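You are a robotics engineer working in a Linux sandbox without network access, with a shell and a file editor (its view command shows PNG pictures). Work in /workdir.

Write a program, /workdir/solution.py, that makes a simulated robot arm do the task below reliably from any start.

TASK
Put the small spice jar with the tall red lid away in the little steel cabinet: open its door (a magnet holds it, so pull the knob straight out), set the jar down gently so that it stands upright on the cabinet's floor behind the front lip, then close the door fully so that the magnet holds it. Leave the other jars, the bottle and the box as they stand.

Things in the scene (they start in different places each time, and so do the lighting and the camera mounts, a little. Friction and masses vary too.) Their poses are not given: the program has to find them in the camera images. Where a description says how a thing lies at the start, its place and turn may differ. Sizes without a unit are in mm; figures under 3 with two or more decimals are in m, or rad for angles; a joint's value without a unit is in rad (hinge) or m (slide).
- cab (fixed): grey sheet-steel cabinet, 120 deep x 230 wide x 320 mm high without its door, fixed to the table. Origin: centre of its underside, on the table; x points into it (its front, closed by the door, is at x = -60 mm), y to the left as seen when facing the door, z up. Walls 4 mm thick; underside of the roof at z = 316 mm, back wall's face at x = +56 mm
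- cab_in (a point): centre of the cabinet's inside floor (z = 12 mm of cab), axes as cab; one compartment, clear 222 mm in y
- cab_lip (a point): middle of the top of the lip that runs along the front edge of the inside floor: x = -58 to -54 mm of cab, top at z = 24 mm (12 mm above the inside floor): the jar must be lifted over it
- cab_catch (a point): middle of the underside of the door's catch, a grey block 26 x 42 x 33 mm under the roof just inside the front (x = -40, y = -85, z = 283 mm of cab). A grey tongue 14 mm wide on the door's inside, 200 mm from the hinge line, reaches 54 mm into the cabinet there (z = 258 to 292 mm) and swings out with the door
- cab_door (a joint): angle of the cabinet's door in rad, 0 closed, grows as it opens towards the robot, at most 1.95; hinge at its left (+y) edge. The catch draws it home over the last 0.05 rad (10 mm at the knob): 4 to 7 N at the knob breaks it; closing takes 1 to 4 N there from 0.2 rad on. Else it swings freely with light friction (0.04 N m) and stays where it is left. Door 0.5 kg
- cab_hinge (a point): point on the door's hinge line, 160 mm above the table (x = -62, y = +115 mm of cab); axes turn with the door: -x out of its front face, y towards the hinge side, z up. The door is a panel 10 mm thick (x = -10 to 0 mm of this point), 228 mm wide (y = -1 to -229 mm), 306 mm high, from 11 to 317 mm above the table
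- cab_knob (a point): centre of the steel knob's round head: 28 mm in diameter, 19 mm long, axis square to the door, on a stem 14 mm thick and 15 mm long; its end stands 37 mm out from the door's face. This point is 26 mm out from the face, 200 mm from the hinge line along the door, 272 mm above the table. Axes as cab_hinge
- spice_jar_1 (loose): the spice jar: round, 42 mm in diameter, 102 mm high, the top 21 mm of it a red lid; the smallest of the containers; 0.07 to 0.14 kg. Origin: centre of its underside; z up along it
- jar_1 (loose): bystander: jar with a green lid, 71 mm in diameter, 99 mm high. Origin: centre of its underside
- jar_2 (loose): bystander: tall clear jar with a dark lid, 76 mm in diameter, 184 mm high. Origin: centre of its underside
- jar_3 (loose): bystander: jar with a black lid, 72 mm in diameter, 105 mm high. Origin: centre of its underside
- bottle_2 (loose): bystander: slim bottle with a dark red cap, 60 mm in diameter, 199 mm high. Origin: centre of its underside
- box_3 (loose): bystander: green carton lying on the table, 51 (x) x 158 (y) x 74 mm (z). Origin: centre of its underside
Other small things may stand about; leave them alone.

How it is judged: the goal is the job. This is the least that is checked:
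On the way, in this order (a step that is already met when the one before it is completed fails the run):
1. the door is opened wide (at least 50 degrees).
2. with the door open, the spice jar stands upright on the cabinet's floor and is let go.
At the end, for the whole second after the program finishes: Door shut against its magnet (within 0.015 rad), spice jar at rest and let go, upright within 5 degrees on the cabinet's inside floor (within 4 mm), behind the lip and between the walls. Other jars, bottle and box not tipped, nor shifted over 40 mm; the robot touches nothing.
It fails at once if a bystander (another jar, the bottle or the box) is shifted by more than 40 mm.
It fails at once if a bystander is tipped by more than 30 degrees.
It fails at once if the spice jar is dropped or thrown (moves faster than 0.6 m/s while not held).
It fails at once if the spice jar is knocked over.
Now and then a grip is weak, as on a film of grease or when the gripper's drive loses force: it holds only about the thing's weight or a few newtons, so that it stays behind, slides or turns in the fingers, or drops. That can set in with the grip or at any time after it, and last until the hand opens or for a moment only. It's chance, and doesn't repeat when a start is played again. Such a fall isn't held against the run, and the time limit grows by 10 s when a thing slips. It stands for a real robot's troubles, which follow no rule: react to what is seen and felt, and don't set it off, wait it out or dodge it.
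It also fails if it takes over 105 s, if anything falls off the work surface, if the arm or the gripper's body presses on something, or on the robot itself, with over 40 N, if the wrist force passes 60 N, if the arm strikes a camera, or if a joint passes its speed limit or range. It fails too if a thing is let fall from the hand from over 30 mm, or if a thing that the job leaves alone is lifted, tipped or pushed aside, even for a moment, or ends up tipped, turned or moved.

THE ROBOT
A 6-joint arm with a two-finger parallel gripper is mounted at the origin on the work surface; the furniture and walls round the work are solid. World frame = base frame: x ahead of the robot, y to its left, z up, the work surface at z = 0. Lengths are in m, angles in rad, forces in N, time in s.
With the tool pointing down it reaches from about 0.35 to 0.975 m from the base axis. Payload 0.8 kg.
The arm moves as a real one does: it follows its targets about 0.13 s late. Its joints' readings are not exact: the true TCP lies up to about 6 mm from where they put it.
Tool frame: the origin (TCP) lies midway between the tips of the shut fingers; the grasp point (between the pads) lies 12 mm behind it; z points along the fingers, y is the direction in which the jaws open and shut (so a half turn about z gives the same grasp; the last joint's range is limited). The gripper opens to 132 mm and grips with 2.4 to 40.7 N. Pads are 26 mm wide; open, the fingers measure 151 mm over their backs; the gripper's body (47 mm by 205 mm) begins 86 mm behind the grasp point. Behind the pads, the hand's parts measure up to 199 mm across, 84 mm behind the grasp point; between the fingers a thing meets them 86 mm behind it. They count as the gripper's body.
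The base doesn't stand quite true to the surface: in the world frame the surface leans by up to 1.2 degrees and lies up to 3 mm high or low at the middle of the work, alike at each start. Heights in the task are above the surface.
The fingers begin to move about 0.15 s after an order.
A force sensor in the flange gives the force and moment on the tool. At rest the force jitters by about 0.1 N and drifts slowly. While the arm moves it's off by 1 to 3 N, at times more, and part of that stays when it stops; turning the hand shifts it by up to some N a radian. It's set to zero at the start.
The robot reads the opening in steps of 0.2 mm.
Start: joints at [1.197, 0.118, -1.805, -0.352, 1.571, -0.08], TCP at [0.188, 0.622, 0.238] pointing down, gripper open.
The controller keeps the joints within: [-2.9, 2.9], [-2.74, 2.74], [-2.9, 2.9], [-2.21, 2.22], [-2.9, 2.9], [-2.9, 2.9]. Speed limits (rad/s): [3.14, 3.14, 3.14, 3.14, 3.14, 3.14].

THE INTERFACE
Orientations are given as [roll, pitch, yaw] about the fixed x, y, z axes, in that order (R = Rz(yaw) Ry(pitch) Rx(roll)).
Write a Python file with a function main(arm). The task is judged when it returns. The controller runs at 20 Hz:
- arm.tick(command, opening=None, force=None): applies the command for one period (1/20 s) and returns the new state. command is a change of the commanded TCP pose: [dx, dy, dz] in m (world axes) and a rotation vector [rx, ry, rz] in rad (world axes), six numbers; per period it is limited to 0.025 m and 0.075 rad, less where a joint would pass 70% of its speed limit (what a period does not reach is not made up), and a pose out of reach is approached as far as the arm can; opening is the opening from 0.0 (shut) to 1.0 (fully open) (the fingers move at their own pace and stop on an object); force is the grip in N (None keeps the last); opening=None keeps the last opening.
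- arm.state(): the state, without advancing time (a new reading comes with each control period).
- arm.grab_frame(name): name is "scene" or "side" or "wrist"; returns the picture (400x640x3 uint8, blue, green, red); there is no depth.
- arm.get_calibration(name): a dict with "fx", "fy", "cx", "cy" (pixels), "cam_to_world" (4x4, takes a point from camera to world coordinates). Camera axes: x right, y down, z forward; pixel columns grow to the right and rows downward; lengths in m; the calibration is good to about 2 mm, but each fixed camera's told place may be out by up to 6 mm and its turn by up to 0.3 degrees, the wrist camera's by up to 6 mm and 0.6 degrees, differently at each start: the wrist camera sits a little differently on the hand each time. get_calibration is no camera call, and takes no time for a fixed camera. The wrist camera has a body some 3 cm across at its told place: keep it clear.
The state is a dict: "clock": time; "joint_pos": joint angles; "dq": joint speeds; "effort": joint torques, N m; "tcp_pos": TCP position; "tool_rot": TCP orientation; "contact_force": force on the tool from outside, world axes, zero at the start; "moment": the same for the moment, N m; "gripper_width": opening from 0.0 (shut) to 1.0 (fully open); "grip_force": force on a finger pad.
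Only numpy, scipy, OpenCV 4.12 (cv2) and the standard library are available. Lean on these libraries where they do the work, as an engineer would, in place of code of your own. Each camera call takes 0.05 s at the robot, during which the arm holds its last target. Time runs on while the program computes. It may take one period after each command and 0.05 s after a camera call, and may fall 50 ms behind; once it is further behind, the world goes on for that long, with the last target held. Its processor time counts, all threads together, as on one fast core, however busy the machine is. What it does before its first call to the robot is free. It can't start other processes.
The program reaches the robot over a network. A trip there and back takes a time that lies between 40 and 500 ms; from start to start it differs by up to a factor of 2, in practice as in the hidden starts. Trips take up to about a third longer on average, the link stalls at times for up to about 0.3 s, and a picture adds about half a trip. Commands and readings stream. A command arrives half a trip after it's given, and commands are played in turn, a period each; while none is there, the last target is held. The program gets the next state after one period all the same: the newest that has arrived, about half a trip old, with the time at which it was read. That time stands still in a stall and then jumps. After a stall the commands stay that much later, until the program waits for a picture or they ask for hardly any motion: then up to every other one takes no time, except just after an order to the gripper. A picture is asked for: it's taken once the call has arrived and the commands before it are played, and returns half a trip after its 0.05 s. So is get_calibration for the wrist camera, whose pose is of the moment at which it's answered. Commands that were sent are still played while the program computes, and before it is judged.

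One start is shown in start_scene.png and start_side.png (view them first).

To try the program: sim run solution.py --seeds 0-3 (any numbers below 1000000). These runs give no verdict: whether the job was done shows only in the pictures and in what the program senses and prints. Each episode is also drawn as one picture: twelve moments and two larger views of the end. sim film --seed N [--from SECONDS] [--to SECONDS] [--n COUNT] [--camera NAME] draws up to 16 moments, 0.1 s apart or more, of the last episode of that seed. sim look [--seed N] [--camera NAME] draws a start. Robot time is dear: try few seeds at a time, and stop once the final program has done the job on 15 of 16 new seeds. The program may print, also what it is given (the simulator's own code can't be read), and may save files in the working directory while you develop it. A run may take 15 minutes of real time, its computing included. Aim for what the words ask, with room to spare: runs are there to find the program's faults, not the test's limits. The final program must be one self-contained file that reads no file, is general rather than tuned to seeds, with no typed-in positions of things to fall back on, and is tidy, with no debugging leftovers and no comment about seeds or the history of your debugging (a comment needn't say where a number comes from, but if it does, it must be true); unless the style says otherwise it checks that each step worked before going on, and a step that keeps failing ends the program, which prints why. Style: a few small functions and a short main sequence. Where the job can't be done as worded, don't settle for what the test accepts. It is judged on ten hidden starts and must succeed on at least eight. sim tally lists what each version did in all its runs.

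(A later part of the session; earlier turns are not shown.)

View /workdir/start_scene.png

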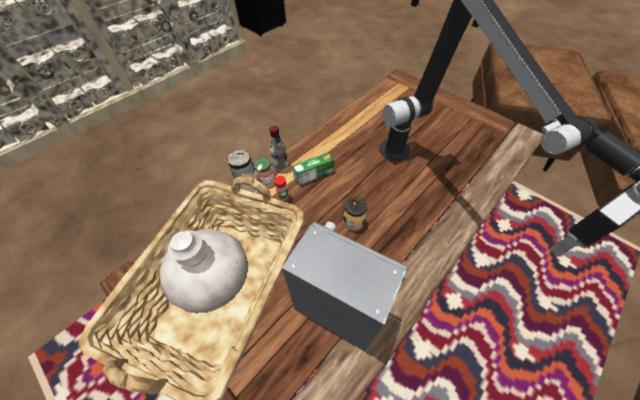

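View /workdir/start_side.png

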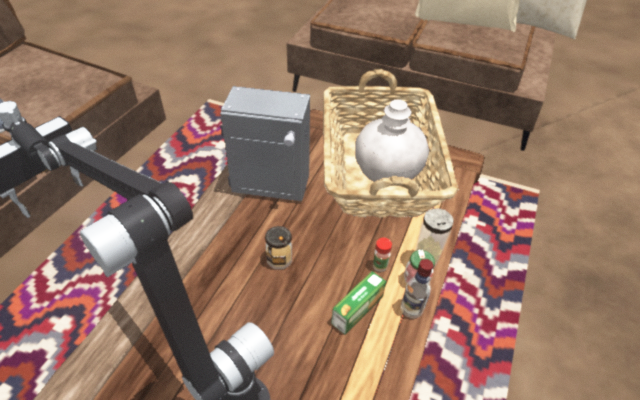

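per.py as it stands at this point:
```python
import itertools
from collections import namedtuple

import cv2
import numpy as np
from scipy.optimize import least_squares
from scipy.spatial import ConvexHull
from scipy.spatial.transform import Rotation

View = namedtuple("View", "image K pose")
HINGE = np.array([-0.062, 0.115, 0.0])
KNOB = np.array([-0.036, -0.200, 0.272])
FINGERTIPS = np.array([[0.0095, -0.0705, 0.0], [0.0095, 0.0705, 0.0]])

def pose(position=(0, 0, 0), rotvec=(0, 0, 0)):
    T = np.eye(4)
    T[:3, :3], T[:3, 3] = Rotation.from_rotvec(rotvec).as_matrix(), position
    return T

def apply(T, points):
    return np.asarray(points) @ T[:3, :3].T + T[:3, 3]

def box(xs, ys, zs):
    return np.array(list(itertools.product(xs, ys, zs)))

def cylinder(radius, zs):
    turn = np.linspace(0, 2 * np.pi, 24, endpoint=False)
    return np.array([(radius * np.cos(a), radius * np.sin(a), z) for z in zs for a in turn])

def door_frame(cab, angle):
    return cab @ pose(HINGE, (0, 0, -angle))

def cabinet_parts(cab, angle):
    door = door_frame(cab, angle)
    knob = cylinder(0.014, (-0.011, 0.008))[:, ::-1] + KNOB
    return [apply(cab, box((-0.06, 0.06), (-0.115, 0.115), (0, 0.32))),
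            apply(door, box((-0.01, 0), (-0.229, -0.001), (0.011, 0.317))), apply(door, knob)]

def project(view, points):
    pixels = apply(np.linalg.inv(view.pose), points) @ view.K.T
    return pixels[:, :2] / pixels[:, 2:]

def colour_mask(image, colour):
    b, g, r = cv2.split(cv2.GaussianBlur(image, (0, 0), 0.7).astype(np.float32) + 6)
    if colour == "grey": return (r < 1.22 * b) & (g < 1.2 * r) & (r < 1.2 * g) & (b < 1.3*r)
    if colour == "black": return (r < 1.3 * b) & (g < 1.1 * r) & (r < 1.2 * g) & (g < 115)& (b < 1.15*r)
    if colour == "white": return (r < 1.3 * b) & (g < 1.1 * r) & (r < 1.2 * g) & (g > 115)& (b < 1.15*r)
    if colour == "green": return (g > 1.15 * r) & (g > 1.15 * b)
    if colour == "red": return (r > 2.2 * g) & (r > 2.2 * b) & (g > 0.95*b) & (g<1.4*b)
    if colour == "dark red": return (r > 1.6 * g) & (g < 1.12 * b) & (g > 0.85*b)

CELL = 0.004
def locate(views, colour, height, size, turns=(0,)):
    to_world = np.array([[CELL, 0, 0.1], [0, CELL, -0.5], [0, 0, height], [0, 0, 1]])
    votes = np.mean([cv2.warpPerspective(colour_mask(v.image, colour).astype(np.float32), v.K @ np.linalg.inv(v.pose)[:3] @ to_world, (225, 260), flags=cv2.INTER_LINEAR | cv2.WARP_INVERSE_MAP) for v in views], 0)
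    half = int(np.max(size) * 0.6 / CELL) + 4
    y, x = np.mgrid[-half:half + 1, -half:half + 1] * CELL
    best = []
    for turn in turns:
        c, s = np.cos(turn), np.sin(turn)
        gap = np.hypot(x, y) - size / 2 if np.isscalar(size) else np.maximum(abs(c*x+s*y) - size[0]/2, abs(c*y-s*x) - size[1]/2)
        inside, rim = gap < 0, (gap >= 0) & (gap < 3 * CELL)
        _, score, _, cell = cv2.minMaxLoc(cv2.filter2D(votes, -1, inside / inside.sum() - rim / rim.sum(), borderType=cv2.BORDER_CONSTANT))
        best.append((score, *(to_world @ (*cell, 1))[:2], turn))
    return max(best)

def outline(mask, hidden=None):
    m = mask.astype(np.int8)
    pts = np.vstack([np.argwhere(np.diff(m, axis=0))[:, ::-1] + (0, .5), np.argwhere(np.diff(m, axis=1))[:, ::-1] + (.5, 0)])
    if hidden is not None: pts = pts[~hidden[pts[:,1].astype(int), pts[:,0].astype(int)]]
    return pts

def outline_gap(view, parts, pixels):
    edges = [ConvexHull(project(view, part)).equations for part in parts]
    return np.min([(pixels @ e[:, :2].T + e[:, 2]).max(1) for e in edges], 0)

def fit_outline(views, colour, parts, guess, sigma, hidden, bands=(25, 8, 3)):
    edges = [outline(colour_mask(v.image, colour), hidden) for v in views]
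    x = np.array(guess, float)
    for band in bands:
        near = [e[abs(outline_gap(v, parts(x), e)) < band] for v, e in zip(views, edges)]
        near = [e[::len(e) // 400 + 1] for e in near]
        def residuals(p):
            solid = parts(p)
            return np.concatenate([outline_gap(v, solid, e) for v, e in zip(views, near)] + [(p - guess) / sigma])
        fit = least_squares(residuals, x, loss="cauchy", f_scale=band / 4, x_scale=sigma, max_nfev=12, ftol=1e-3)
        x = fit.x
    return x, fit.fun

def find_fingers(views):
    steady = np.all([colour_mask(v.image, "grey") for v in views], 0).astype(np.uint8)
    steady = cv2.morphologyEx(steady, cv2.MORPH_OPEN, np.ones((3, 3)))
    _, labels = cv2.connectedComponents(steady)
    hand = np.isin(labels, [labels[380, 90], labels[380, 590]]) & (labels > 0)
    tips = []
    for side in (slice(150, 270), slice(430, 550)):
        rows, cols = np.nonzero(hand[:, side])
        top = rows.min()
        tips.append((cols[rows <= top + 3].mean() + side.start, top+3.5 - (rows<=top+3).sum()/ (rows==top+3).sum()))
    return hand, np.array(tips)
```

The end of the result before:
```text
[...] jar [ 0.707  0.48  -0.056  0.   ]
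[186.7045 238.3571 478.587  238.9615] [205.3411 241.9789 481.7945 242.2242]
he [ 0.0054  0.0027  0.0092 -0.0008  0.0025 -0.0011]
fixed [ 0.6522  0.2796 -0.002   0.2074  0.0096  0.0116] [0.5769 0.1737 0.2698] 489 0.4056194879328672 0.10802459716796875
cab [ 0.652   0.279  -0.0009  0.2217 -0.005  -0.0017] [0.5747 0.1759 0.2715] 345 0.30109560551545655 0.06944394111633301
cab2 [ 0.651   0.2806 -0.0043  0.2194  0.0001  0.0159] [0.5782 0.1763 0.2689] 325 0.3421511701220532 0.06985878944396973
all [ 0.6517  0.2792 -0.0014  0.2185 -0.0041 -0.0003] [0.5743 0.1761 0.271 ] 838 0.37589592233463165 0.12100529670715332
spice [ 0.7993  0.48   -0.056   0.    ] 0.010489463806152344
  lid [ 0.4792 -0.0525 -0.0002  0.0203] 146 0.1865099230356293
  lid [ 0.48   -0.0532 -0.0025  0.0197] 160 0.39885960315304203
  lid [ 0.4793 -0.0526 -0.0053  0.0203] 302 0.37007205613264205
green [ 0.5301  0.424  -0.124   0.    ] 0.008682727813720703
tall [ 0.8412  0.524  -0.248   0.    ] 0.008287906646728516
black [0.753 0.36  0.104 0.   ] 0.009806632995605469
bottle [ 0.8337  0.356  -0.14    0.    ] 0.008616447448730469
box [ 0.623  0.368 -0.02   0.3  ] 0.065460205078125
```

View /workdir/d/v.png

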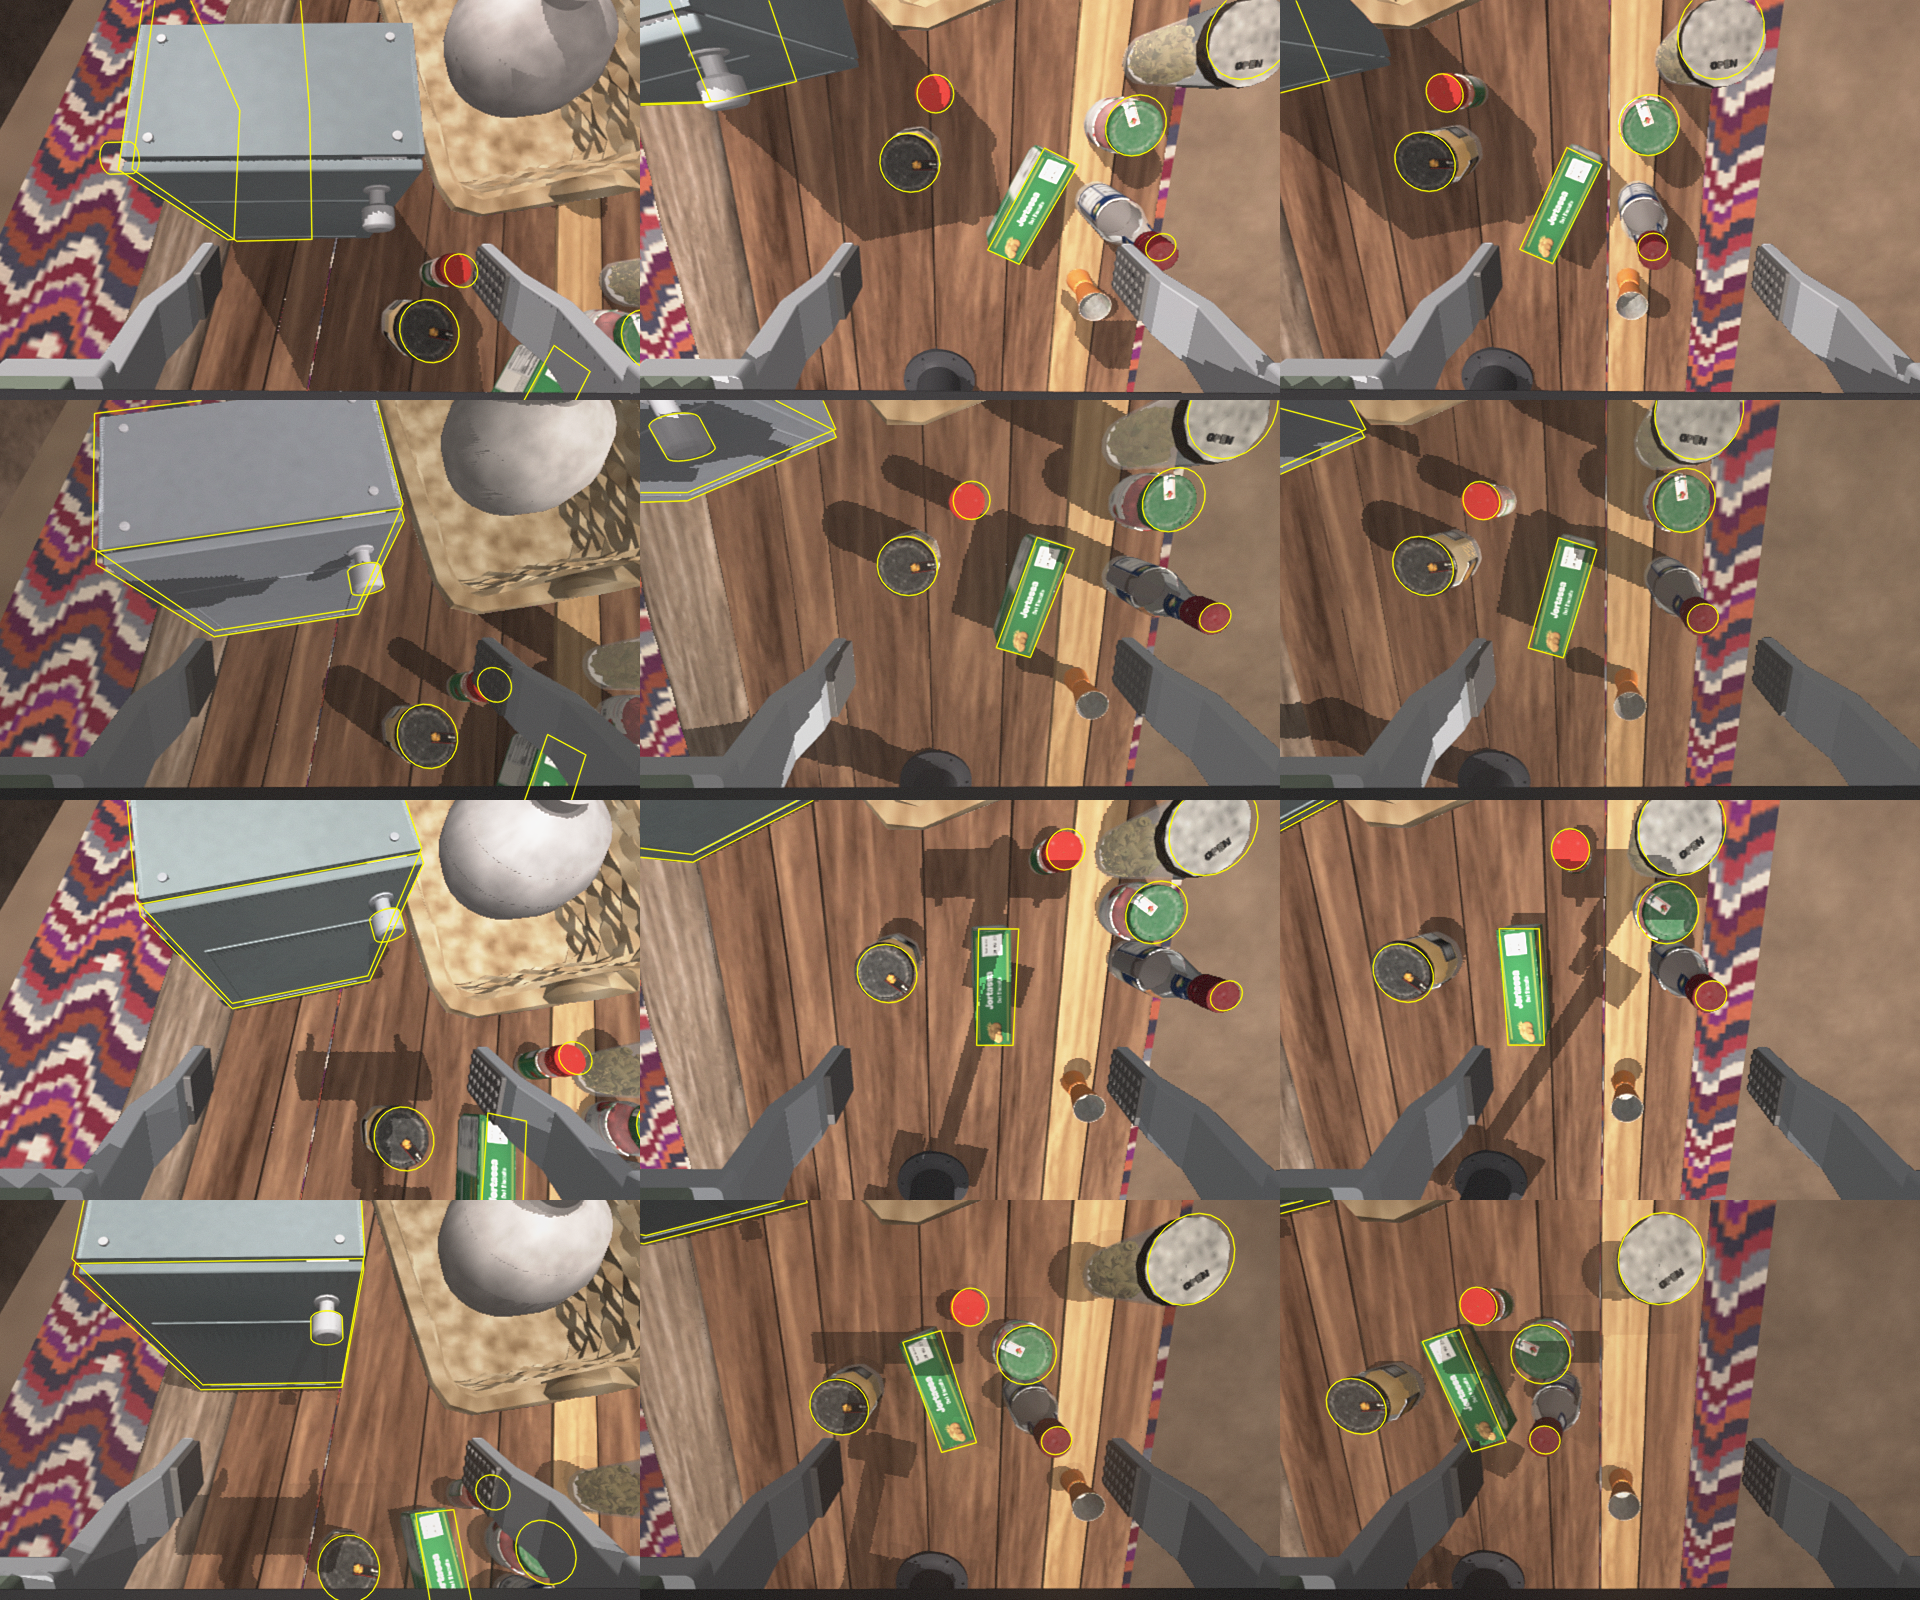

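```bash
cd /workdir; cat > a7.py <<'E'
from per import *
import pickle,glob,time
def V(D,k):
    im,c,s=D[k];return View(im,np.array([[c['fx'],0,c['cx']],[0,c['fy'],c['cy']],[0,0,1]]),c['cam_to_world'])
Ds=[pickle.load(open(f,'rb')) for f in sorted(glob.glob('d/p2*'))]
def rect(v,h):
    tw=np.array([[0,-.001,.85],[-.001,0,.15],[0,0,h],[0,0,1]])
    return cv2.warpPerspective(v.image,v.K@np.linalg.inv(v.pose)[:3]@tw,(470,400),flags=cv2.INTER_LINEAR|cv2.WARP_INVERSE_MAP)
rows=[]
for D in Ds[1:]:
    rows.append(np.hstack([np.mean([rect(V(D,k),h) for k in [('cab','wrist'),('start','side'),('start','scene')]],0).astype(np.uint8) for h in [.09,.12,.15,.18]]))
cv2.imwrite('d/v.png',np.vstack(rows))
D=Ds[2]
for k,p in [(('cab','wrist'),(560,60)),(('cab','wrist'),(490,190)),(('start','side'),(350,190)),(('start','side'),(400,205)),(('start','scene'),(260,210)),(('jar','wrist'),(440,150)),(('jar','wrist'),(40,200)),(('jar','wrist'),(200,300)),(('jar2','wrist'),(560,100))]:
    x=D[k][0][p[1]-3:p[1]+4,p[0]-3:p[0]+4].reshape(-1,3).mean(0);print(k,x.round(),x[1]/x[2],x[0]/x[2])
E
python3 a7.py
```

View /workdir/d/v.png

```text
('cab', 'wrist') [146. 150. 158.] 0.9477968729810053 0.9247964853340224
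('cab', 'wrist') [ 99. 130. 156.] 0.8322900365153886 0.6322378716744914
('start', 'side') [128. 172. 201.] 0.8590747330960853 0.6387391967463142
('start', 'side') [133. 169. 189.] 0.8964771990490598 0.7051004970823427
('start', 'scene') [110. 146. 167.] 0.8754744704297783 0.6604628382515
('jar', 'wrist') [159. 220. 244.] 0.9000836820083682 0.6501255230125522
('jar', 'wrist') [126. 148. 177.] 0.8373327180433779 0.7113520996769728
('jar', 'wrist') [55. 55. 58.] 0.9480337078651685 0.9431179775280899
('jar2', 'wrist') [110. 134. 164.] 0.8172753334164279 0.6744359965100336
```

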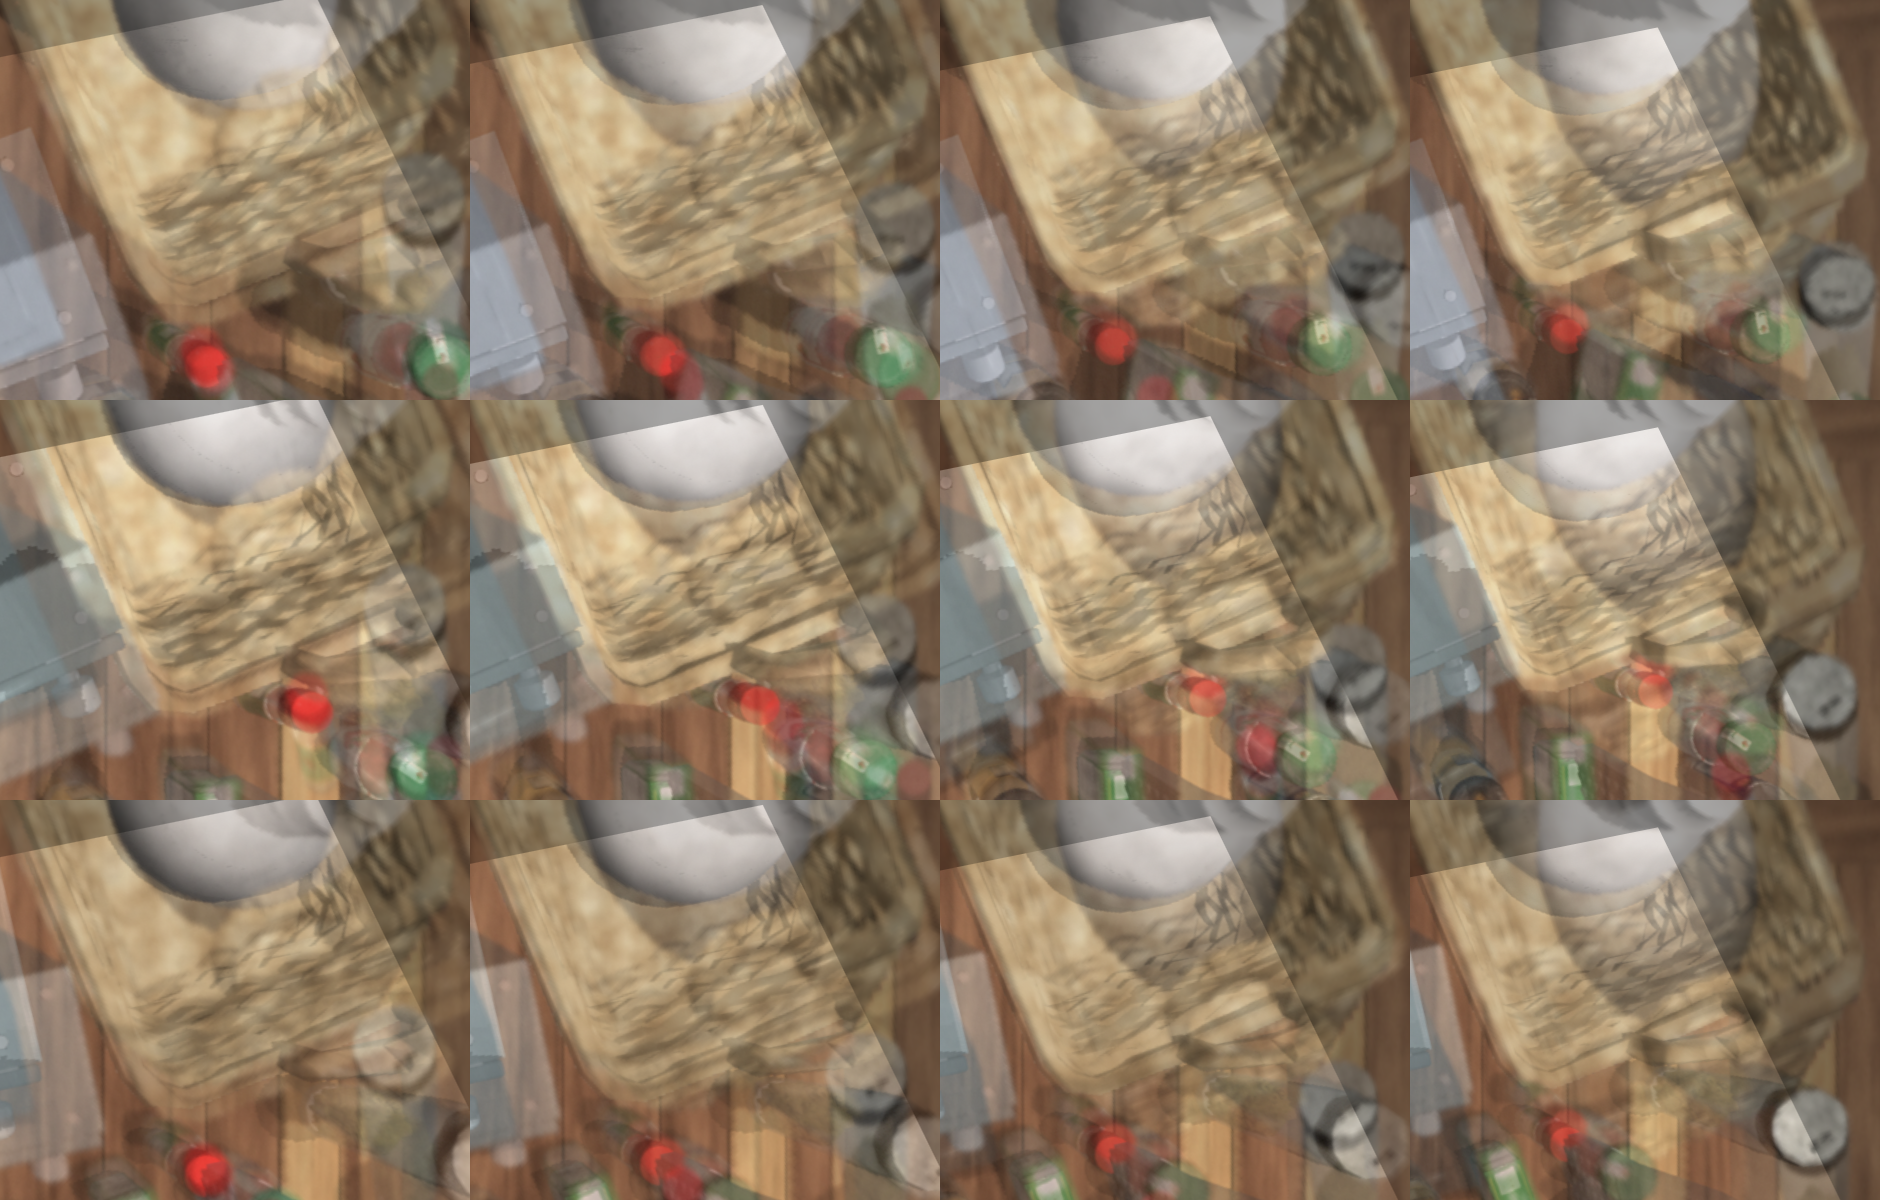

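```bash
cd /workdir; cat > solution.py <<'E'
"""Put the red-lidded spice jar away in the steel cabinet and shut the door.

The knob is gripped from above and led along the door's arc. The jar is gripped near its top with the
hand pitched down: steep enough for the wrist to clear the other jars, flat enough for the hand's body
and camera to stay at the cabinet's mouth. Poses are 4x4 matrices; the hand's is that of its grasp point.
"""
import itertools
from collections import namedtuple

import cv2
import numpy as np
from scipy.optimize import least_squares
from scipy.spatial import ConvexHull
from scipy.spatial.transform import Rotation

# Robot
PERIOD = 0.05
START_TCP, START_AZIMUTH = (0.188, 0.622, 0.238), 1.277
TIP = 0.012  # from the grasp point to the TCP
FULL_OPENING = 0.132
SHOULDER, UPPER_ARM, FOREARM, SIDE_OFFSET, WRIST_LINK, TOOL_LENGTH = 0.2072, 0.4255, 0.4642, 0.0518, 0.1621, 0.2313
ELBOW_LIMIT, WRIST_LIMIT = 2.85, 2.17
FINGERTIPS = np.array([[0.0095, -0.073, TIP], [0.0095, 0.073, TIP]])  # as the wrist camera sees them, hand open
DOWN = np.pi / 2

# Cabinet: hinge in the cabinet's frame, knob in the door's
HINGE, KNOB, KNOB_WIDTH = (-0.062, 0.115, 0.0), np.array([-0.036, -0.200, 0.272]), 0.028
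FLOOR, DOOR_WIDE, DOOR_SHUT = 0.012, 1.8, 0.012
MOUTH_X, SHELF_X, OVER_LIP = -0.115, -0.018, 0.038  # the jar's underside on its way in

# Spice jar
JAR_WIDTH, JAR_HEIGHT, LID_RADIUS, LID_HEIGHT = 0.042, 0.102, 0.0203, 0.021
GRIP_HEIGHT, GRIP_PITCH, JAR_OPENING = 0.082, np.radians(50), 0.064

# Bystanders: colour and size (diameter, or length and width) of the top, height, width of the body
BYSTANDERS = {
    "green-lidded jar": ("green", 0.071, 0.099, 0.071),
    "tall jar": ("white", 0.076, 0.184, 0.076),
    "black-lidded jar": ("black", 0.072, 0.105, 0.072),
    "bottle": ("dark red", 0.030, 0.199, 0.060),
    "box": ("green", (0.158, 0.051), 0.074, (0.158, 0.051)),
}
BASKET_RIM, BASKET_TOP = 0.17, 0.24

# Map of the arm's workspace
CELL, MAP_CORNER, MAP_SIZE = 0.003, np.array([0.1, -0.5]), (300, 360)

TRIES = 4
View = namedtuple("View", "image K pose")


class Failed(Exception):
    """A step did not work."""


# ---------------------------------------------------------------- geometry

def pose(position=(0, 0, 0), rotvec=(0, 0, 0)):
    T = np.eye(4)
    T[:3, :3], T[:3, 3] = Rotation.from_rotvec(rotvec).as_matrix(), position
    return T


def apply(T, points):
    return np.asarray(points) @ T[:3, :3].T + T[:3, 3]


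def hand_pose(position, azimuth, pitch):
    """The hand pointing towards `azimuth` and down by `pitch`, jaws level, camera on top."""
    return pose(position, Rotation.from_euler("xyz", (np.pi, pitch - DOWN, azimuth)).as_rotvec())


def raised(T, height):
    return pose((0, 0, height)) @ T


def difference(a, b):
    """Shift and rotation vector, in world axes, that take pose a to pose b."""
    return np.r_[b[:3, 3] - a[:3, 3], Rotation.from_matrix(b[:3, :3] @ a[:3, :3].T).as_rotvec()]


def between(a, b, share):
    change = difference(a, b) * share
    T = pose(rotvec=change[3:]) @ a
    T[:3, 3] = a[:3, 3] + change[:3]
    return T


def grid(xs, ys, zs):
    return np.array(list(itertools.product(xs, ys, zs)))


def cylinder(radius, zs):
    turn = np.linspace(0, 2 * np.pi, 24, endpoint=False)
    return np.array([(radius * np.cos(a), radius * np.sin(a), z) for z in zs for a in turn])


def door_frame(cab, angle):
    return cab @ pose(HINGE, (0, 0, -angle))


def cabinet_parts(cab, angle):
    """Corner points of the body, the door and the knob."""
    door = door_frame(cab, angle)
    return [apply(cab, grid((-0.06, 0.06), (-0.115, 0.115), (0, 0.32))),
            apply(door, grid((-0.01, 0), (-0.229, -0.001), (0.011, 0.317))),
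            apply(door, cylinder(KNOB_WIDTH / 2, (-0.011, 0.008))[:, ::-1] + KNOB)]


# ---------------------------------------------------------------- robot

class Robot:
    """The arm with its commanded hand pose, smooth guarded moves and corrected camera views."""

    def __init__(self, arm):
        self.arm, self.state = arm, arm.state()
        self.target = hand_pose(START_TCP, START_AZIMUTH, DOWN) @ pose((0, 0, -TIP))
        self.mount_error = np.eye(4)
        self.fingers = None  # wrist camera pixels that the open hand covers

    @property
    def hand(self):
        turn = Rotation.from_euler("xyz", self.state["tool_rot"]).as_rotvec()
        return pose(self.state["tcp_pos"], turn) @ pose((0, 0, -TIP))

    @property
    def width(self):
        return self.state["gripper_width"] * FULL_OPENING

    @property
    def force(self):
        return np.array(self.state["contact_force"])

    def step(self, target):
        tip = pose((0, 0, TIP))
        self.state = self.arm.tick(difference(self.target @ tip, target @ tip))
        self.target = target

    def follow(self, path, seconds, stop=None, max_force=15.0):
        """Run along path(0..1) with least jerk; return False if stop() cut it short."""
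        resting = self.force
        for t in np.linspace(0, 1, int(seconds / PERIOD) + 2)[1:]:
            self.step(path(t ** 3 * (10 - 15 * t + 6 * t * t)))
            if np.linalg.norm(self.force - resting) > max_force:
                self.move(self.hand, max_force=np.inf)
                raise Failed("the hand ran into something")
            if stop and stop():
                return False
        return True

    def move(self, goal, speed=0.2, **guards):
        start, change = self.target, difference(self.target, goal)
        seconds = 0.4 + max(np.linalg.norm(change[:3]) / speed, np.linalg.norm(change[3:]) / (3.7 * speed))
        return self.follow(lambda s: between(start, goal, s), seconds, **guards)

    def wait(self, seconds):
        for _ in range(round(seconds / PERIOD)):
            self.step(self.target)

    def settle(self):
        for _ in range(30):
            self.step(self.target)
            if np.linalg.norm(difference(self.hand, self.target)[:3]) < 0.001 and max(abs(self.state["dq"])) < 0.02:
                return

    def set_opening(self, width):
        self.state = self.arm.tick(np.zeros(6), opening=width / FULL_OPENING)

    def release(self, width):
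        self.set_opening(width)
        for _ in range(60):
            self.step(self.target)
            if abs(self.width - width) < 0.003:
                return
        raise Failed("the fingers do not open")

    def grip(self, width, force):
        """Close the fingers on a thing of the given width."""
        self.state = self.arm.tick(np.zeros(6), opening=0.0, force=force)
        for _ in range(60):
            before = self.width
            self.step(self.target)
            if self.width < width / 2 or (self.width < width + 0.006 and abs(self.width - before) < 0.0003):
                break
        self.wait(0.2)
        if abs(self.width - width) > 0.006:
            raise Failed(f"the fingers closed to {self.width * 1000:.0f} mm, not {width * 1000:.0f} mm")

    def look(self, camera="wrist"):
        if camera == "wrist":
            self.settle()
        image, c = self.arm.grab_frame(camera), self.arm.get_calibration(camera)
        K = np.array([[c["fx"], 0, c["cx"]], [0, c["fy"], c["cy"]], [0, 0, 1]])
        return View(image, K, c["cam_to_world"] @ self.mount_error if camera == "wrist" else c["cam_to_world"])

    def look_from(self, goal):
        self.move(goal, speed=0.28)
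        return self.look()


# ---------------------------------------------------------------- vision

def colour_mask(image, colour):
    """Pixels of a colour, told by channel ratios so that shadows matter little."""
    b, g, r = cv2.split(cv2.GaussianBlur(image, (0, 0), 0.7).astype(np.float32) + 6)
    drab = lambda: (r < 1.3 * b) & (b < 1.15 * r) & (g < 1.1 * r) & (r < 1.2 * g)
    return {
        "grey": lambda: (r < 1.22 * b) & (b < 1.4 * r) & (g < 1.25 * r) & (r < 1.2 * g),
        "black": lambda: drab() & (g < 115),
        "white": lambda: drab() & (g > 115),
        "green": lambda: (g > 1.15 * r) & (g > 1.15 * b),
        "red": lambda: (r > 2.1 * g) & (r > 2.1 * b) & (g > 0.95 * b) & (g < 1.4 * b),
        "dark red": lambda: (r > 1.6 * g) & (g > 0.85 * b) & (g < 1.12 * b),
        "straw": lambda: (g > 0.79 * r) & (g < r) & (b < 0.88 * g),
    }[colour]()


def project(view, points):
    pixels = apply(np.linalg.inv(view.pose), points) @ view.K.T
    return pixels[:, :2] / pixels[:, 2:]


def colour_maps(views, colour, height, unseen=0):
    """Each view's colour mask, cast onto the map at the given height."""
    cell_to_world = np.array([[CELL, 0, MAP_CORNER[0]], [0, CELL, MAP_CORNER[1]], [0, 0, height], [0, 0, 1]])
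    return [cv2.warpPerspective(colour_mask(v.image, colour).astype(np.float32),
                                v.K @ np.linalg.inv(v.pose)[:3] @ cell_to_world, MAP_SIZE,
                                flags=cv2.INTER_LINEAR | cv2.WARP_INVERSE_MAP, borderValue=unseen) for v in views]


def shape_gap(size, turn, x, y):
    """Distance of points from a disc (size: diameter) or a turned rectangle (size: length, width) at the origin."""
    if np.isscalar(size):
        return np.hypot(x, y) - size / 2
    c, s = np.cos(turn), np.sin(turn)
    return np.maximum(abs(c * x + s * y) - size[0] / 2, abs(c * y - s * x) - size[1] / 2)


def find_shape(name, votes, size):
    """Centre and turn of the patch in a colour map that is most like the shape."""
    half = int(0.6 * np.max(size) / CELL) + 5
    y, x = np.mgrid[-half:half + 1, -half:half + 1] * CELL
    matches = []
    for turn in [0.0] if np.isscalar(size) else np.arange(-np.pi / 2, np.pi / 2, 0.13):
        gap = shape_gap(size, turn, x, y)
        inside, rim = gap < 0, (gap >= 0) & (gap < 4 * CELL)
        scores = cv2.filter2D(votes, -1, inside / inside.sum() - rim / rim.sum(), borderType=cv2.BORDER_CONSTANT)
        _, score, _, cell = cv2.minMaxLoc(scores)
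        matches.append((score, cell, turn))
    score, cell, turn = max(matches)
    if score < 0.25:
        raise Failed(f"the {name} is not to be seen")
    return MAP_CORNER + CELL * np.array(cell), turn


def outline(view, colour, hidden=None):
    """Pixel positions on the borders of a colour."""
    mask = colour_mask(view.image, colour)
    pixels = np.vstack([np.argwhere(np.diff(mask, axis=0))[:, ::-1] + (0, 0.5),
                        np.argwhere(np.diff(mask, axis=1))[:, ::-1] + (0.5, 0)])
    return pixels if hidden is None else pixels[~hidden[tuple(pixels.astype(int).T[::-1])]]


def outline_gap(view, parts, pixels):
    """Signed distance of pixels from the silhouette of some convex parts."""
    hulls = [ConvexHull(project(view, part)).equations for part in parts]
    return np.min([(pixels @ h[:, :2].T + h[:, 2]).max(1) for h in hulls], 0)


def fit_outline(name, views, colour, parts, guess, spread, hidden=None):
    """Parameters p, about `spread` from the guess, at which parts(p) fits the colour's borders in all views."""
    borders = [outline(v, colour, hidden) for v in views]
    guess = best = np.array(guess, float)
    for band in (25, 8, 3):
        near = [b[abs(outline_gap(v, parts(best), b)) < band] for v, b in zip(views, borders)]
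        if sum(map(len, near)) < 40:
            raise Failed(f"the {name} is not seen where it should be")
        near = [b[::len(b) // 300 + 1] for b in near]

        def residuals(p):
            solid = parts(p)
            return np.concatenate([outline_gap(v, solid, b) for v, b in zip(views, near)] + [(p - guess) / spread])

        best = least_squares(residuals, best, loss="cauchy", f_scale=band / 4, x_scale=spread,
                             max_nfev=12, ftol=1e-3).x
    return best


def calibrate_wrist(robot, views):
    """Correct the wrist camera's mount by where it sees the fingertips: the grey that stays in all views."""
    grey = np.all([colour_mask(v.image, "grey") for v in views], 0).astype(np.uint8)
    _, labels, stats, _ = cv2.connectedComponentsWithStats(cv2.morphologyEx(grey, cv2.MORPH_OPEN, np.ones((3, 3))))
    fingers = (labels > 0) & (stats[labels, cv2.CC_STAT_AREA] > 4000)
    last, tips = views[-1], apply(robot.hand, FINGERTIPS)
    seen = []
    for column, row in project(last, tips).astype(int):
        rows, columns = np.nonzero(fingers[row - 30:row + 30, column - 40:column + 40])
        if not len(rows) or rows.min() == 0:
            raise Failed("the fingertips are not seen where they should be")
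        seen.append((column - 40 + columns[rows <= rows.min() + 3].mean(), row - 30 + rows.min()))

    def residuals(p):
        miss = project(last._replace(pose=last.pose @ pose(p[:3], p[3:])), tips) - seen
        return np.r_[miss.ravel() / 0.7, p[:3] / 0.003, p[3:] / 0.005]

    error = least_squares(residuals, np.zeros(6)).x
    robot.mount_error = pose(error[:3], error[3:])
    robot.fingers = cv2.dilate(fingers.astype(np.uint8), np.ones((9, 9))) > 0
    return [v._replace(pose=v.pose @ robot.mount_error) for v in views]


def fit_cabinet(views, cab, angle, spread, hidden=None):
    """Refine the cabinet's pose and its door's angle; spread: shift, rotation vector, angle."""
    moved = lambda p: cab @ pose(p[:3], p[3:6])
    best = fit_outline("cabinet", views, "grey", lambda p: cabinet_parts(moved(p), p[6]),
                       np.r_[np.zeros(6), angle], np.array(spread), hidden)
    return moved(best), best[6]


def fit_jar(views, guess, spread=(0.01, 0.01, 0.005)):
    """Centre of the upright jar's underside, from its lid."""
    lid = cylinder(LID_RADIUS, (JAR_HEIGHT - LID_HEIGHT, JAR_HEIGHT))
    return fit_outline("jar's lid", views, "red", lambda p: [lid + p], guess, np.array(spread))


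def find_jar(views):
    centre, _ = find_shape("jar's lid", np.mean(colour_maps(views, "red", JAR_HEIGHT), 0), JAR_WIDTH)
    return np.r_[centre, 0.0]


def map_obstacles(views, side, scene, cab):
    """For each thing to keep clear of: the map of distances from its footprint, and its height."""
    y, x = np.mgrid[:MAP_SIZE[1], :MAP_SIZE[0]] * CELL + MAP_CORNER[::-1, None, None]
    obstacles = []
    for name, (colour, top_size, height, size) in BYSTANDERS.items():
        centre, turn = find_shape(name, np.mean(colour_maps(views + [side], colour, height), 0), top_size)
        obstacles.append((shape_gap(size, turn, x - centre[0], y - centre[1]), height))
    for frame, size in [(cab, (0.124, 0.23)), (door_frame(cab, DOOR_WIDE) @ pose((0, -0.115, 0)), (0.03, 0.23))]:
        obstacles.append((shape_gap(size, azimuth_of(frame), x - frame[0, 3], y - frame[1, 3]), 0.32))
    straw = np.min(colour_maps(views + [scene], "straw", BASKET_RIM, unseen=1), 0) > 0.5
    basket = cv2.morphologyEx(straw.astype(np.uint8), cv2.MORPH_OPEN, np.ones((7, 7)))
    return obstacles + [(cv2.distanceTransform(1 - basket, cv2.DIST_L2, 5) * CELL, BASKET_TOP)]


def azimuth_of(T):
    return np.arctan2(T[1, 0], T[0, 0])


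def door_lookout(cab, angle):
    """Where the wrist camera looks straight down on the door."""
    return door_frame(cab, angle) @ hand_pose((-0.05, -0.13, 0.43), 0, 1.25)


def survey(robot):
    """Find the cabinet's pose, the jar's place and the obstacles."""
    scene, side = robot.look("scene"), robot.look("side")
    centre, turn = find_shape("cabinet", np.min(colour_maps([scene, side], "grey", 0.32), 0), (0.132, 0.23))
    turn += np.pi * (np.dot(centre, (np.cos(turn), np.sin(turn))) < 0)  # the door faces the robot
    spread = (0.01, 0.01, 0.005, 0.01, 0.01, 0.1, 1e-4)
    cab, _ = fit_cabinet([scene, side], pose((*centre, 0), (0, 0, turn)), 0, spread)
    jar = find_jar([scene, side])

    robot.move(raised(robot.target, 0.17), speed=0.28)
    lookouts = [cab @ hand_pose((-0.19, -0.02, 0.40), 0, 0.95),
                hand_pose(jar + (-0.06, -0.12, 0.43), 0, DOWN),
                hand_pose(jar + (0.03, 0.03, 0.43), 0, DOWN),
                door_lookout(cab, 0)]
    front, *over_jar, top = calibrate_wrist(robot, [robot.look_from(T) for T in lookouts])
    cab, _ = fit_cabinet([front, top], cab, 0, spread, robot.fingers)
    return cab, fit_jar(over_jar, find_jar(over_jar + [side])), map_obstacles(over_jar, side, scene, cab)


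# ---------------------------------------------------------------- door

def measure_door(robot, cab, angle):
    """The door's angle, seen from above the place where it is expected."""
    robot.set_opening(FULL_OPENING)
    view = robot.look_from(door_lookout(cab, angle))
    border = outline(view, "grey", robot.fingers)[::4]
    angles = np.arange(max(angle - 0.8, 0), min(angle + 0.5, 1.95), 0.02)
    guess = max(angles, key=lambda a: np.sum(abs(outline_gap(view, cabinet_parts(cab, a), border)) < 4))
    slack = 0.003 if guess < 0.2 else 1e-5  # a nearly shut door is measured against the cabinet's own edges
    return fit_cabinet([view], cab, guess, (slack, slack, 1e-5, 1e-5, 1e-5, 3 * slack, 0.05), robot.fingers)[1]


def swing_door(robot, cab, start, end):
    """Lead the door by its knob from one angle to another; return how far the knob was held."""
    on_knob = hand_pose(KNOB - (0, 0, 0.003), 0, DOWN)
    above = raised(door_frame(cab, start) @ on_knob, 0.09)
    robot.set_opening(0.06)
    robot.move(above)
    robot.move(raised(above, -0.09), speed=0.1)
    robot.settle()
    resting, give, angle = robot.force, np.zeros(3), start

    def arc(share):
        """The hand's pose on the arc; it gives way to forces that the door does not need."""
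        nonlocal angle, give
        angle = start + share * (end - start)
        door = door_frame(cab, angle)
        load, needed = (robot.force - resting) @ door[:3, :3], np.array([10.0, 3.0, 3.0])
        give = np.clip(give + 3e-5 * (load - np.clip(load, -needed, needed)), -0.012, 0.012)
        return door @ pose(give) @ on_knob

    try:
        robot.grip(KNOB_WIDTH, force=30)
        robot.follow(arc, 1.2 + 2.2 * abs(end - start), stop=lambda: robot.width < 0.7 * KNOB_WIDTH, max_force=35)
        robot.wait(0.4)
    except Failed as why:
        print(f"At the knob: {why}")
    robot.release(0.06)
    robot.move(raised(robot.target, 0.09))
    return angle


def turn_door(robot, cab, angle, goal, tolerance):
    """Bring the door from `angle` to `goal`, as checked by the camera; return its angle."""
    for _ in range(TRIES):
        angle = measure_door(robot, cab, swing_door(robot, cab, angle, goal))
        print(f"The door stands at {angle:.3f} rad")
        if abs(angle - goal) < tolerance:
            return angle
    raise Failed(f"the door does not go to {goal} rad")


# ---------------------------------------------------------------- jar

def holding_pose(cab, underside, azimuth=0.0):
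    """The hand's pose on a jar whose underside is at a point of the cabinet's frame."""
    return cab @ hand_pose(np.add(underside, (0, 0, GRIP_HEIGHT)), azimuth, GRIP_PITCH)


def wrist_of(hand):
    """Points along the wrist's link and motor, and by how much the elbow or wrist joint passes its limit."""
    outer = apply(hand, (0, 0, TIP - TOOL_LENGTH))
    base = np.arctan2(outer[1], outer[0]) - np.arcsin(SIDE_OFFSET / np.hypot(*outer[:2]))
    ahead, axis = np.array([np.cos(base), np.sin(base), 0]), np.array([-np.sin(base), np.cos(base), 0])
    link = np.cross(hand[:3, 2], axis)
    link /= np.linalg.norm(link)
    inner = outer - WRIST_LINK * link
    out, up = inner @ ahead, inner[2] - SHOULDER
    elbow = np.arccos((out ** 2 + up ** 2 - UPPER_ARM ** 2 - FOREARM ** 2) / (2 * UPPER_ARM * FOREARM))
    forearm = np.arctan2(out, up) + np.arctan2(UPPER_ARM * np.sin(elbow), FOREARM + UPPER_ARM * np.cos(elbow))
    wrist = forearm - np.arctan2(link @ ahead, link[2])
    points = np.vstack([np.linspace(outer, inner, 5), np.linspace(inner, inner - 0.07 * axis, 4)])
    return points, max(elbow - ELBOW_LIMIT, wrist - WRIST_LIMIT)


def clearances(hands, obstacles):
    """Least gap to each obstacle, over some hand poses, of the fingers, the jar, the hand's body and the wrist."""
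    sides, body_y = np.array([-1, 1]), np.linspace(-0.1, 0.1, 11)
    jar = apply(np.linalg.inv(holding_pose(np.eye(4), (0, 0, 0))), grid([0], [0], (0.012, 0.04, 0.07)))
    balls = [(grid((-0.006, 0.006), sides * (JAR_OPENING / 2 + 0.004), (0.005, -0.015)), 0.008),
             (grid([0], sides * (JAR_OPENING / 2 + 0.01), (-0.035, -0.055, -0.075)), 0.013),
             (grid((-0.021, 0.021), body_y, (-0.086, -0.11, -0.135, -0.16, -0.19)), 0.003),
             (jar, JAR_WIDTH / 2)]
    on_hand = np.vstack([centres for centres, _ in balls])
    radii = np.concatenate([np.full(len(centres), radius) for centres, radius in balls] + [np.full(9, 0.032)])
    wrists, excess = zip(*map(wrist_of, hands))
    points = np.array([np.vstack([apply(T, on_hand), wrist]) for T, wrist in zip(hands, wrists)])
    cells = np.clip(np.rint((points[..., :2] - MAP_CORNER) / CELL).astype(int), 0, np.array(MAP_SIZE) - 1)
    gaps = [(np.hypot(np.maximum(distance[cells[..., 1], cells[..., 0]], 0), np.maximum(points[..., 2] - height, 0))
             - radii).min() for distance, height in obstacles]
    return np.array(gaps), max(excess)


def plan_pick(cab, jar, obstacles):
    """The side from which to grip the jar and the height at which to carry it, with most room to spare."""
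    place, plans = apply(np.linalg.inv(cab), jar), []
    facing = np.arctan2(jar[1], jar[0]) - azimuth_of(cab)
    for turn, lift in itertools.product(np.radians(np.arange(-70, 71, 5)), (OVER_LIP, 0.09, 0.14)):
        grip, mouth = holding_pose(cab, place, facing + turn), holding_pose(cab, (MOUTH_X, 0, lift))
        way = [grip] + [between(raised(grip, lift), mouth, s) for s in np.linspace(0, 1, 10)]
        gaps, excess = clearances(way, obstacles)
        if excess < 0 and gaps.min() > 0:
            plans.append((np.exp(-gaps / 0.01).sum() + 0.03 * abs(turn) + lift, facing + turn, lift, gaps.min()))
    if not plans:
        raise Failed("there is no room to grip the jar")
    _, azimuth, lift, gap = min(plans)
    print(f"Gripping the jar with {gap * 1000:.0f} mm to spare")
    return azimuth, lift


def pick_jar(robot, cab, jar, azimuth):
    """Come down on the jar, take a close look, and grip it."""
    grip_at = lambda point: holding_pose(cab, apply(np.linalg.inv(cab), point), azimuth)
    robot.set_opening(JAR_OPENING)
    robot.move(raised(grip_at(jar), 0.28), speed=0.28)
    robot.move(raised(grip_at(jar), 0.05))
    jar = fit_jar([robot.look()], jar, (0.01, 0.01, 0.001))
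    robot.move(raised(grip_at(jar), 0.045))
    robot.move(grip_at(jar), speed=0.07, max_force=8)
    robot.settle()
    robot.grip(JAR_WIDTH, force=25)


def jar_sag(robot):
    """How far the held jar has moved from its place between the fingers, in world axes."""
    view = robot.look()
    expected = robot.hand[:3, 3] - (0, 0, GRIP_HEIGHT)
    return fit_jar([view], expected, (0.01, 0.01, 0.01)) - expected


def set_down(robot):
    """Lower the jar until it is felt to stand, and let go."""
    robot.settle()
    robot.wait(0.2)
    start, resting = robot.target, robot.force
    for depth in np.arange(0, 0.022, 0.0004):
        robot.step(raised(start, -depth))
        if robot.force[2] - resting[2] > 3.0:
            break
    else:
        raise Failed("the jar does not meet the floor")
    print("DBG touch depth", depth, robot.hand[2,3]-start[2,3])
    robot.move(robot.hand)
    robot.release(JAR_OPENING)


def stow_jar(robot, cab, jar, obstacles):
    azimuth, lift = plan_pick(cab, jar, obstacles)
    print("DBG plan", azimuth, lift)
    pick_jar(robot, cab, jar, azimuth)
    print("DBG sag", jar_sag(robot))
    robot.move(raised(robot.target, lift), speed=0.1)
    print("DBG sag", jar_sag(robot))
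    robot.move(holding_pose(cab, (MOUTH_X, 0, lift)), speed=0.14)
    robot.move(holding_pose(cab, (MOUTH_X, 0, OVER_LIP)), speed=0.1)
    print("DBG sag", jar_sag(robot))
    robot.move(holding_pose(cab, (SHELF_X, 0, OVER_LIP)), speed=0.07, max_force=8)
    robot.move(holding_pose(cab, (SHELF_X, 0, FLOOR + 0.009)), speed=0.05, max_force=8)
    set_down(robot)
    robot.move(holding_pose(cab, (MOUTH_X, 0, OVER_LIP)), speed=0.1)
    print("DBG placed", apply(np.linalg.inv(cab), fit_jar([robot.look()], apply(cab, (SHELF_X, 0, FLOOR)))))
    robot.move(holding_pose(cab, (-0.17, 0, 0.33)))


def main(arm):
    robot = Robot(arm)
    try:
        cab, jar, obstacles = survey(robot)
        print("DBG", difference(np.eye(4), cab), jar, robot.state["clock"])
        angle = turn_door(robot, cab, 0.0, DOOR_WIDE, tolerance=0.12)
        print("DBG t", robot.state["clock"])
        stow_jar(robot, cab, jar, obstacles)
        print("DBG t", robot.state["clock"])
        turn_door(robot, cab, angle, 0.0, tolerance=DOOR_SHUT)
        print("The jar is put away and the door is shut")
    except Failed as why:
        print(f"Stopped: {why}")
E
cat > wrap.txt <<'E'

_main=main
def main(arm):
    import pickle,time,traceback
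    np.set_printoptions(precision=4,suppress=True)
    L={'t':[],'f':[],'c':[]}
    class P:
        def state(s): return arm.state()
        def tick(s,c,**k):
            r=arm.tick(c,**k);L['t'].append((np.array(c),k,r));return r
        def grab_frame(s,n):
            r=arm.grab_frame(n);L['f'].append((n,r,arm.state()));return r
        def get_calibration(s,n):
            r=arm.get_calibration(n);L['c'].append(r);return r
    try: _main(P())
    except Exception: print(traceback.format_exc())
    n='d/r_%d.pk'%(time.time()*1000%1e8);pickle.dump(L,open(n,'wb'));print(n)
E
cat > t.sh <<'E'
cat solution.py wrap.txt > dev.py; sim run dev.py --seeds $1
E
cat > a8.py <<'E'
from solution import *
import pickle,glob,time
np.set_printoptions(precision=4,suppress=True,linewidth=160)
def V(D,k):
    im,c,s=D[k];return View(im,np.array([[c['fx'],0,c['cx']],[0,c['fy'],c['cy']],[0,0,1]]),c['cam_to_world'])
out=[]
for f in sorted(glob.glob('d/p2*')):
    D=pickle.load(open(f,'rb'));t=time.time()
    scene,side=[V(D,('start',n)) for n in ['scene','side']]
    centre, turn = find_shape("cabinet", np.min(colour_maps([scene, side], "grey", 0.32), 0), (0.132, 0.23))
    cab,_=fit_cabinet([scene, side], pose((*centre, 0), (0, 0, turn)), 0, (0.01, 0.01, 0.005, 0.01, 0.01, 0.1, 1e-4))
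    print(centre,turn,difference(np.eye(4),cab),time.time()-t)
    W=[V(D,(k,'wrist')) for k in ['cab','jar','jar2']]
    jar=fit_jar(W[1:],find_jar(W[1:]));ob=map_obstacles(W,side,scene,cab);print(time.time()-t)
    az,l=plan_pick(cab,jar,ob);print(np.degrees(az+azimuth_of(cab)),l,clearances([holding_pose(cab,apply(np.linalg.inv(cab),jar),az)],ob),time.time()-t)
    print(clearances([holding_pose(cab,(SHELF_X,0,FLOOR)),holding_pose(cab,(MOUTH_X,0,OVER_LIP))],ob))
    m=(np.min([o[0] for o in ob],0)<=0).astype(np.uint8)*255
    cv2.circle(m,tuple(((jar[:2]-MAP_CORNER)/CELL).astype(int)),7,128,-1)
    out.append(m.T[::-1,::-1])
cv2.imwrite('d/v.png',np.hstack(out))
E
python3 a8.py
```

View /workdir/d/v.png

```text
[0.595 0.229] 0.24920367320510195 [ 0.5794  0.2262  0.0105 -0.0052  0.0228  0.2173] 0.2415611743927002
0.5763111114501953
Gripping the jar with 16 mm to spare
-15.776797134126124 0.038 (array([0.1306, 0.1901, 0.0204, 0.1369, 0.0668, 0.0466, 0.1782, 0.043 ]), np.float64(-0.12806004590526943)) 0.7528250217437744
(array([ 0.2985,  0.3607,  0.0681,  0.2635,  0.1394, -0.021 , -0.0028,  0.0815]), np.float64(-0.2655179300025958))
[0.598 0.247] 0.37920367320510184 [0.5961 0.2481 0.0035 0.0022 0.0094 0.3421] 0.2531750202178955
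0.5455236434936523
Gripping the jar with 19 mm to spare
-20.393434284973942 0.038 (array([0.1436, 0.1596, 0.0231, 0.1336, 0.0519, 0.0978, 0.2106, 0.0466]), np.float64(-0.10439549174460394)) 0.7626373767852783
(array([ 0.3361,  0.3378,  0.0487,  0.3071,  0.146 , -0.021 , -0.0018,  0.0803]), np.float64(-0.2876907833200526))
[0.649 0.244] 0.37920367320510184 [ 0.6512  0.2408 -0.0022 -0.0138  0.0109  0.4083] 0.2443530559539795
0.4920346736907959
Gripping the jar with 3 mm to spare
-20.752895134451656 0.038 (array([0.0371, 0.0246, 0.093 , 0.0504, 0.0376, 0.1437, 0.2806, 0.007 ]), np.float64(-0.16428408977572406)) 0.6729161739349365
(array([ 0.2942,  0.2902,  0.023 ,  0.2924,  0.1233, -0.021 , -0.003 ,  0.0587]), np.float64(-0.333789929845975))
[0.649 0.274] 0.24920367320510195 [ 0.6522  0.2797 -0.0021  0.0113  0.0105  0.2068] 0.24172258377075195
0.5101823806762695
Gripping the jar with 14 mm to spare
-45.46447354992281 0.14 (array([0.0141, 0.1324, 0.0779, 0.0228, 0.0291, 0.1   , 0.2428, 0.039 ]), np.float64(-0.2724381191882128)) 0.7178795337677002
(array([ 0.1966,  0.3266,  0.0236,  0.1871,  0.0954, -0.021 ,  0.0006, -0.003 ]), np.float64(-0.3452996592325981))
```

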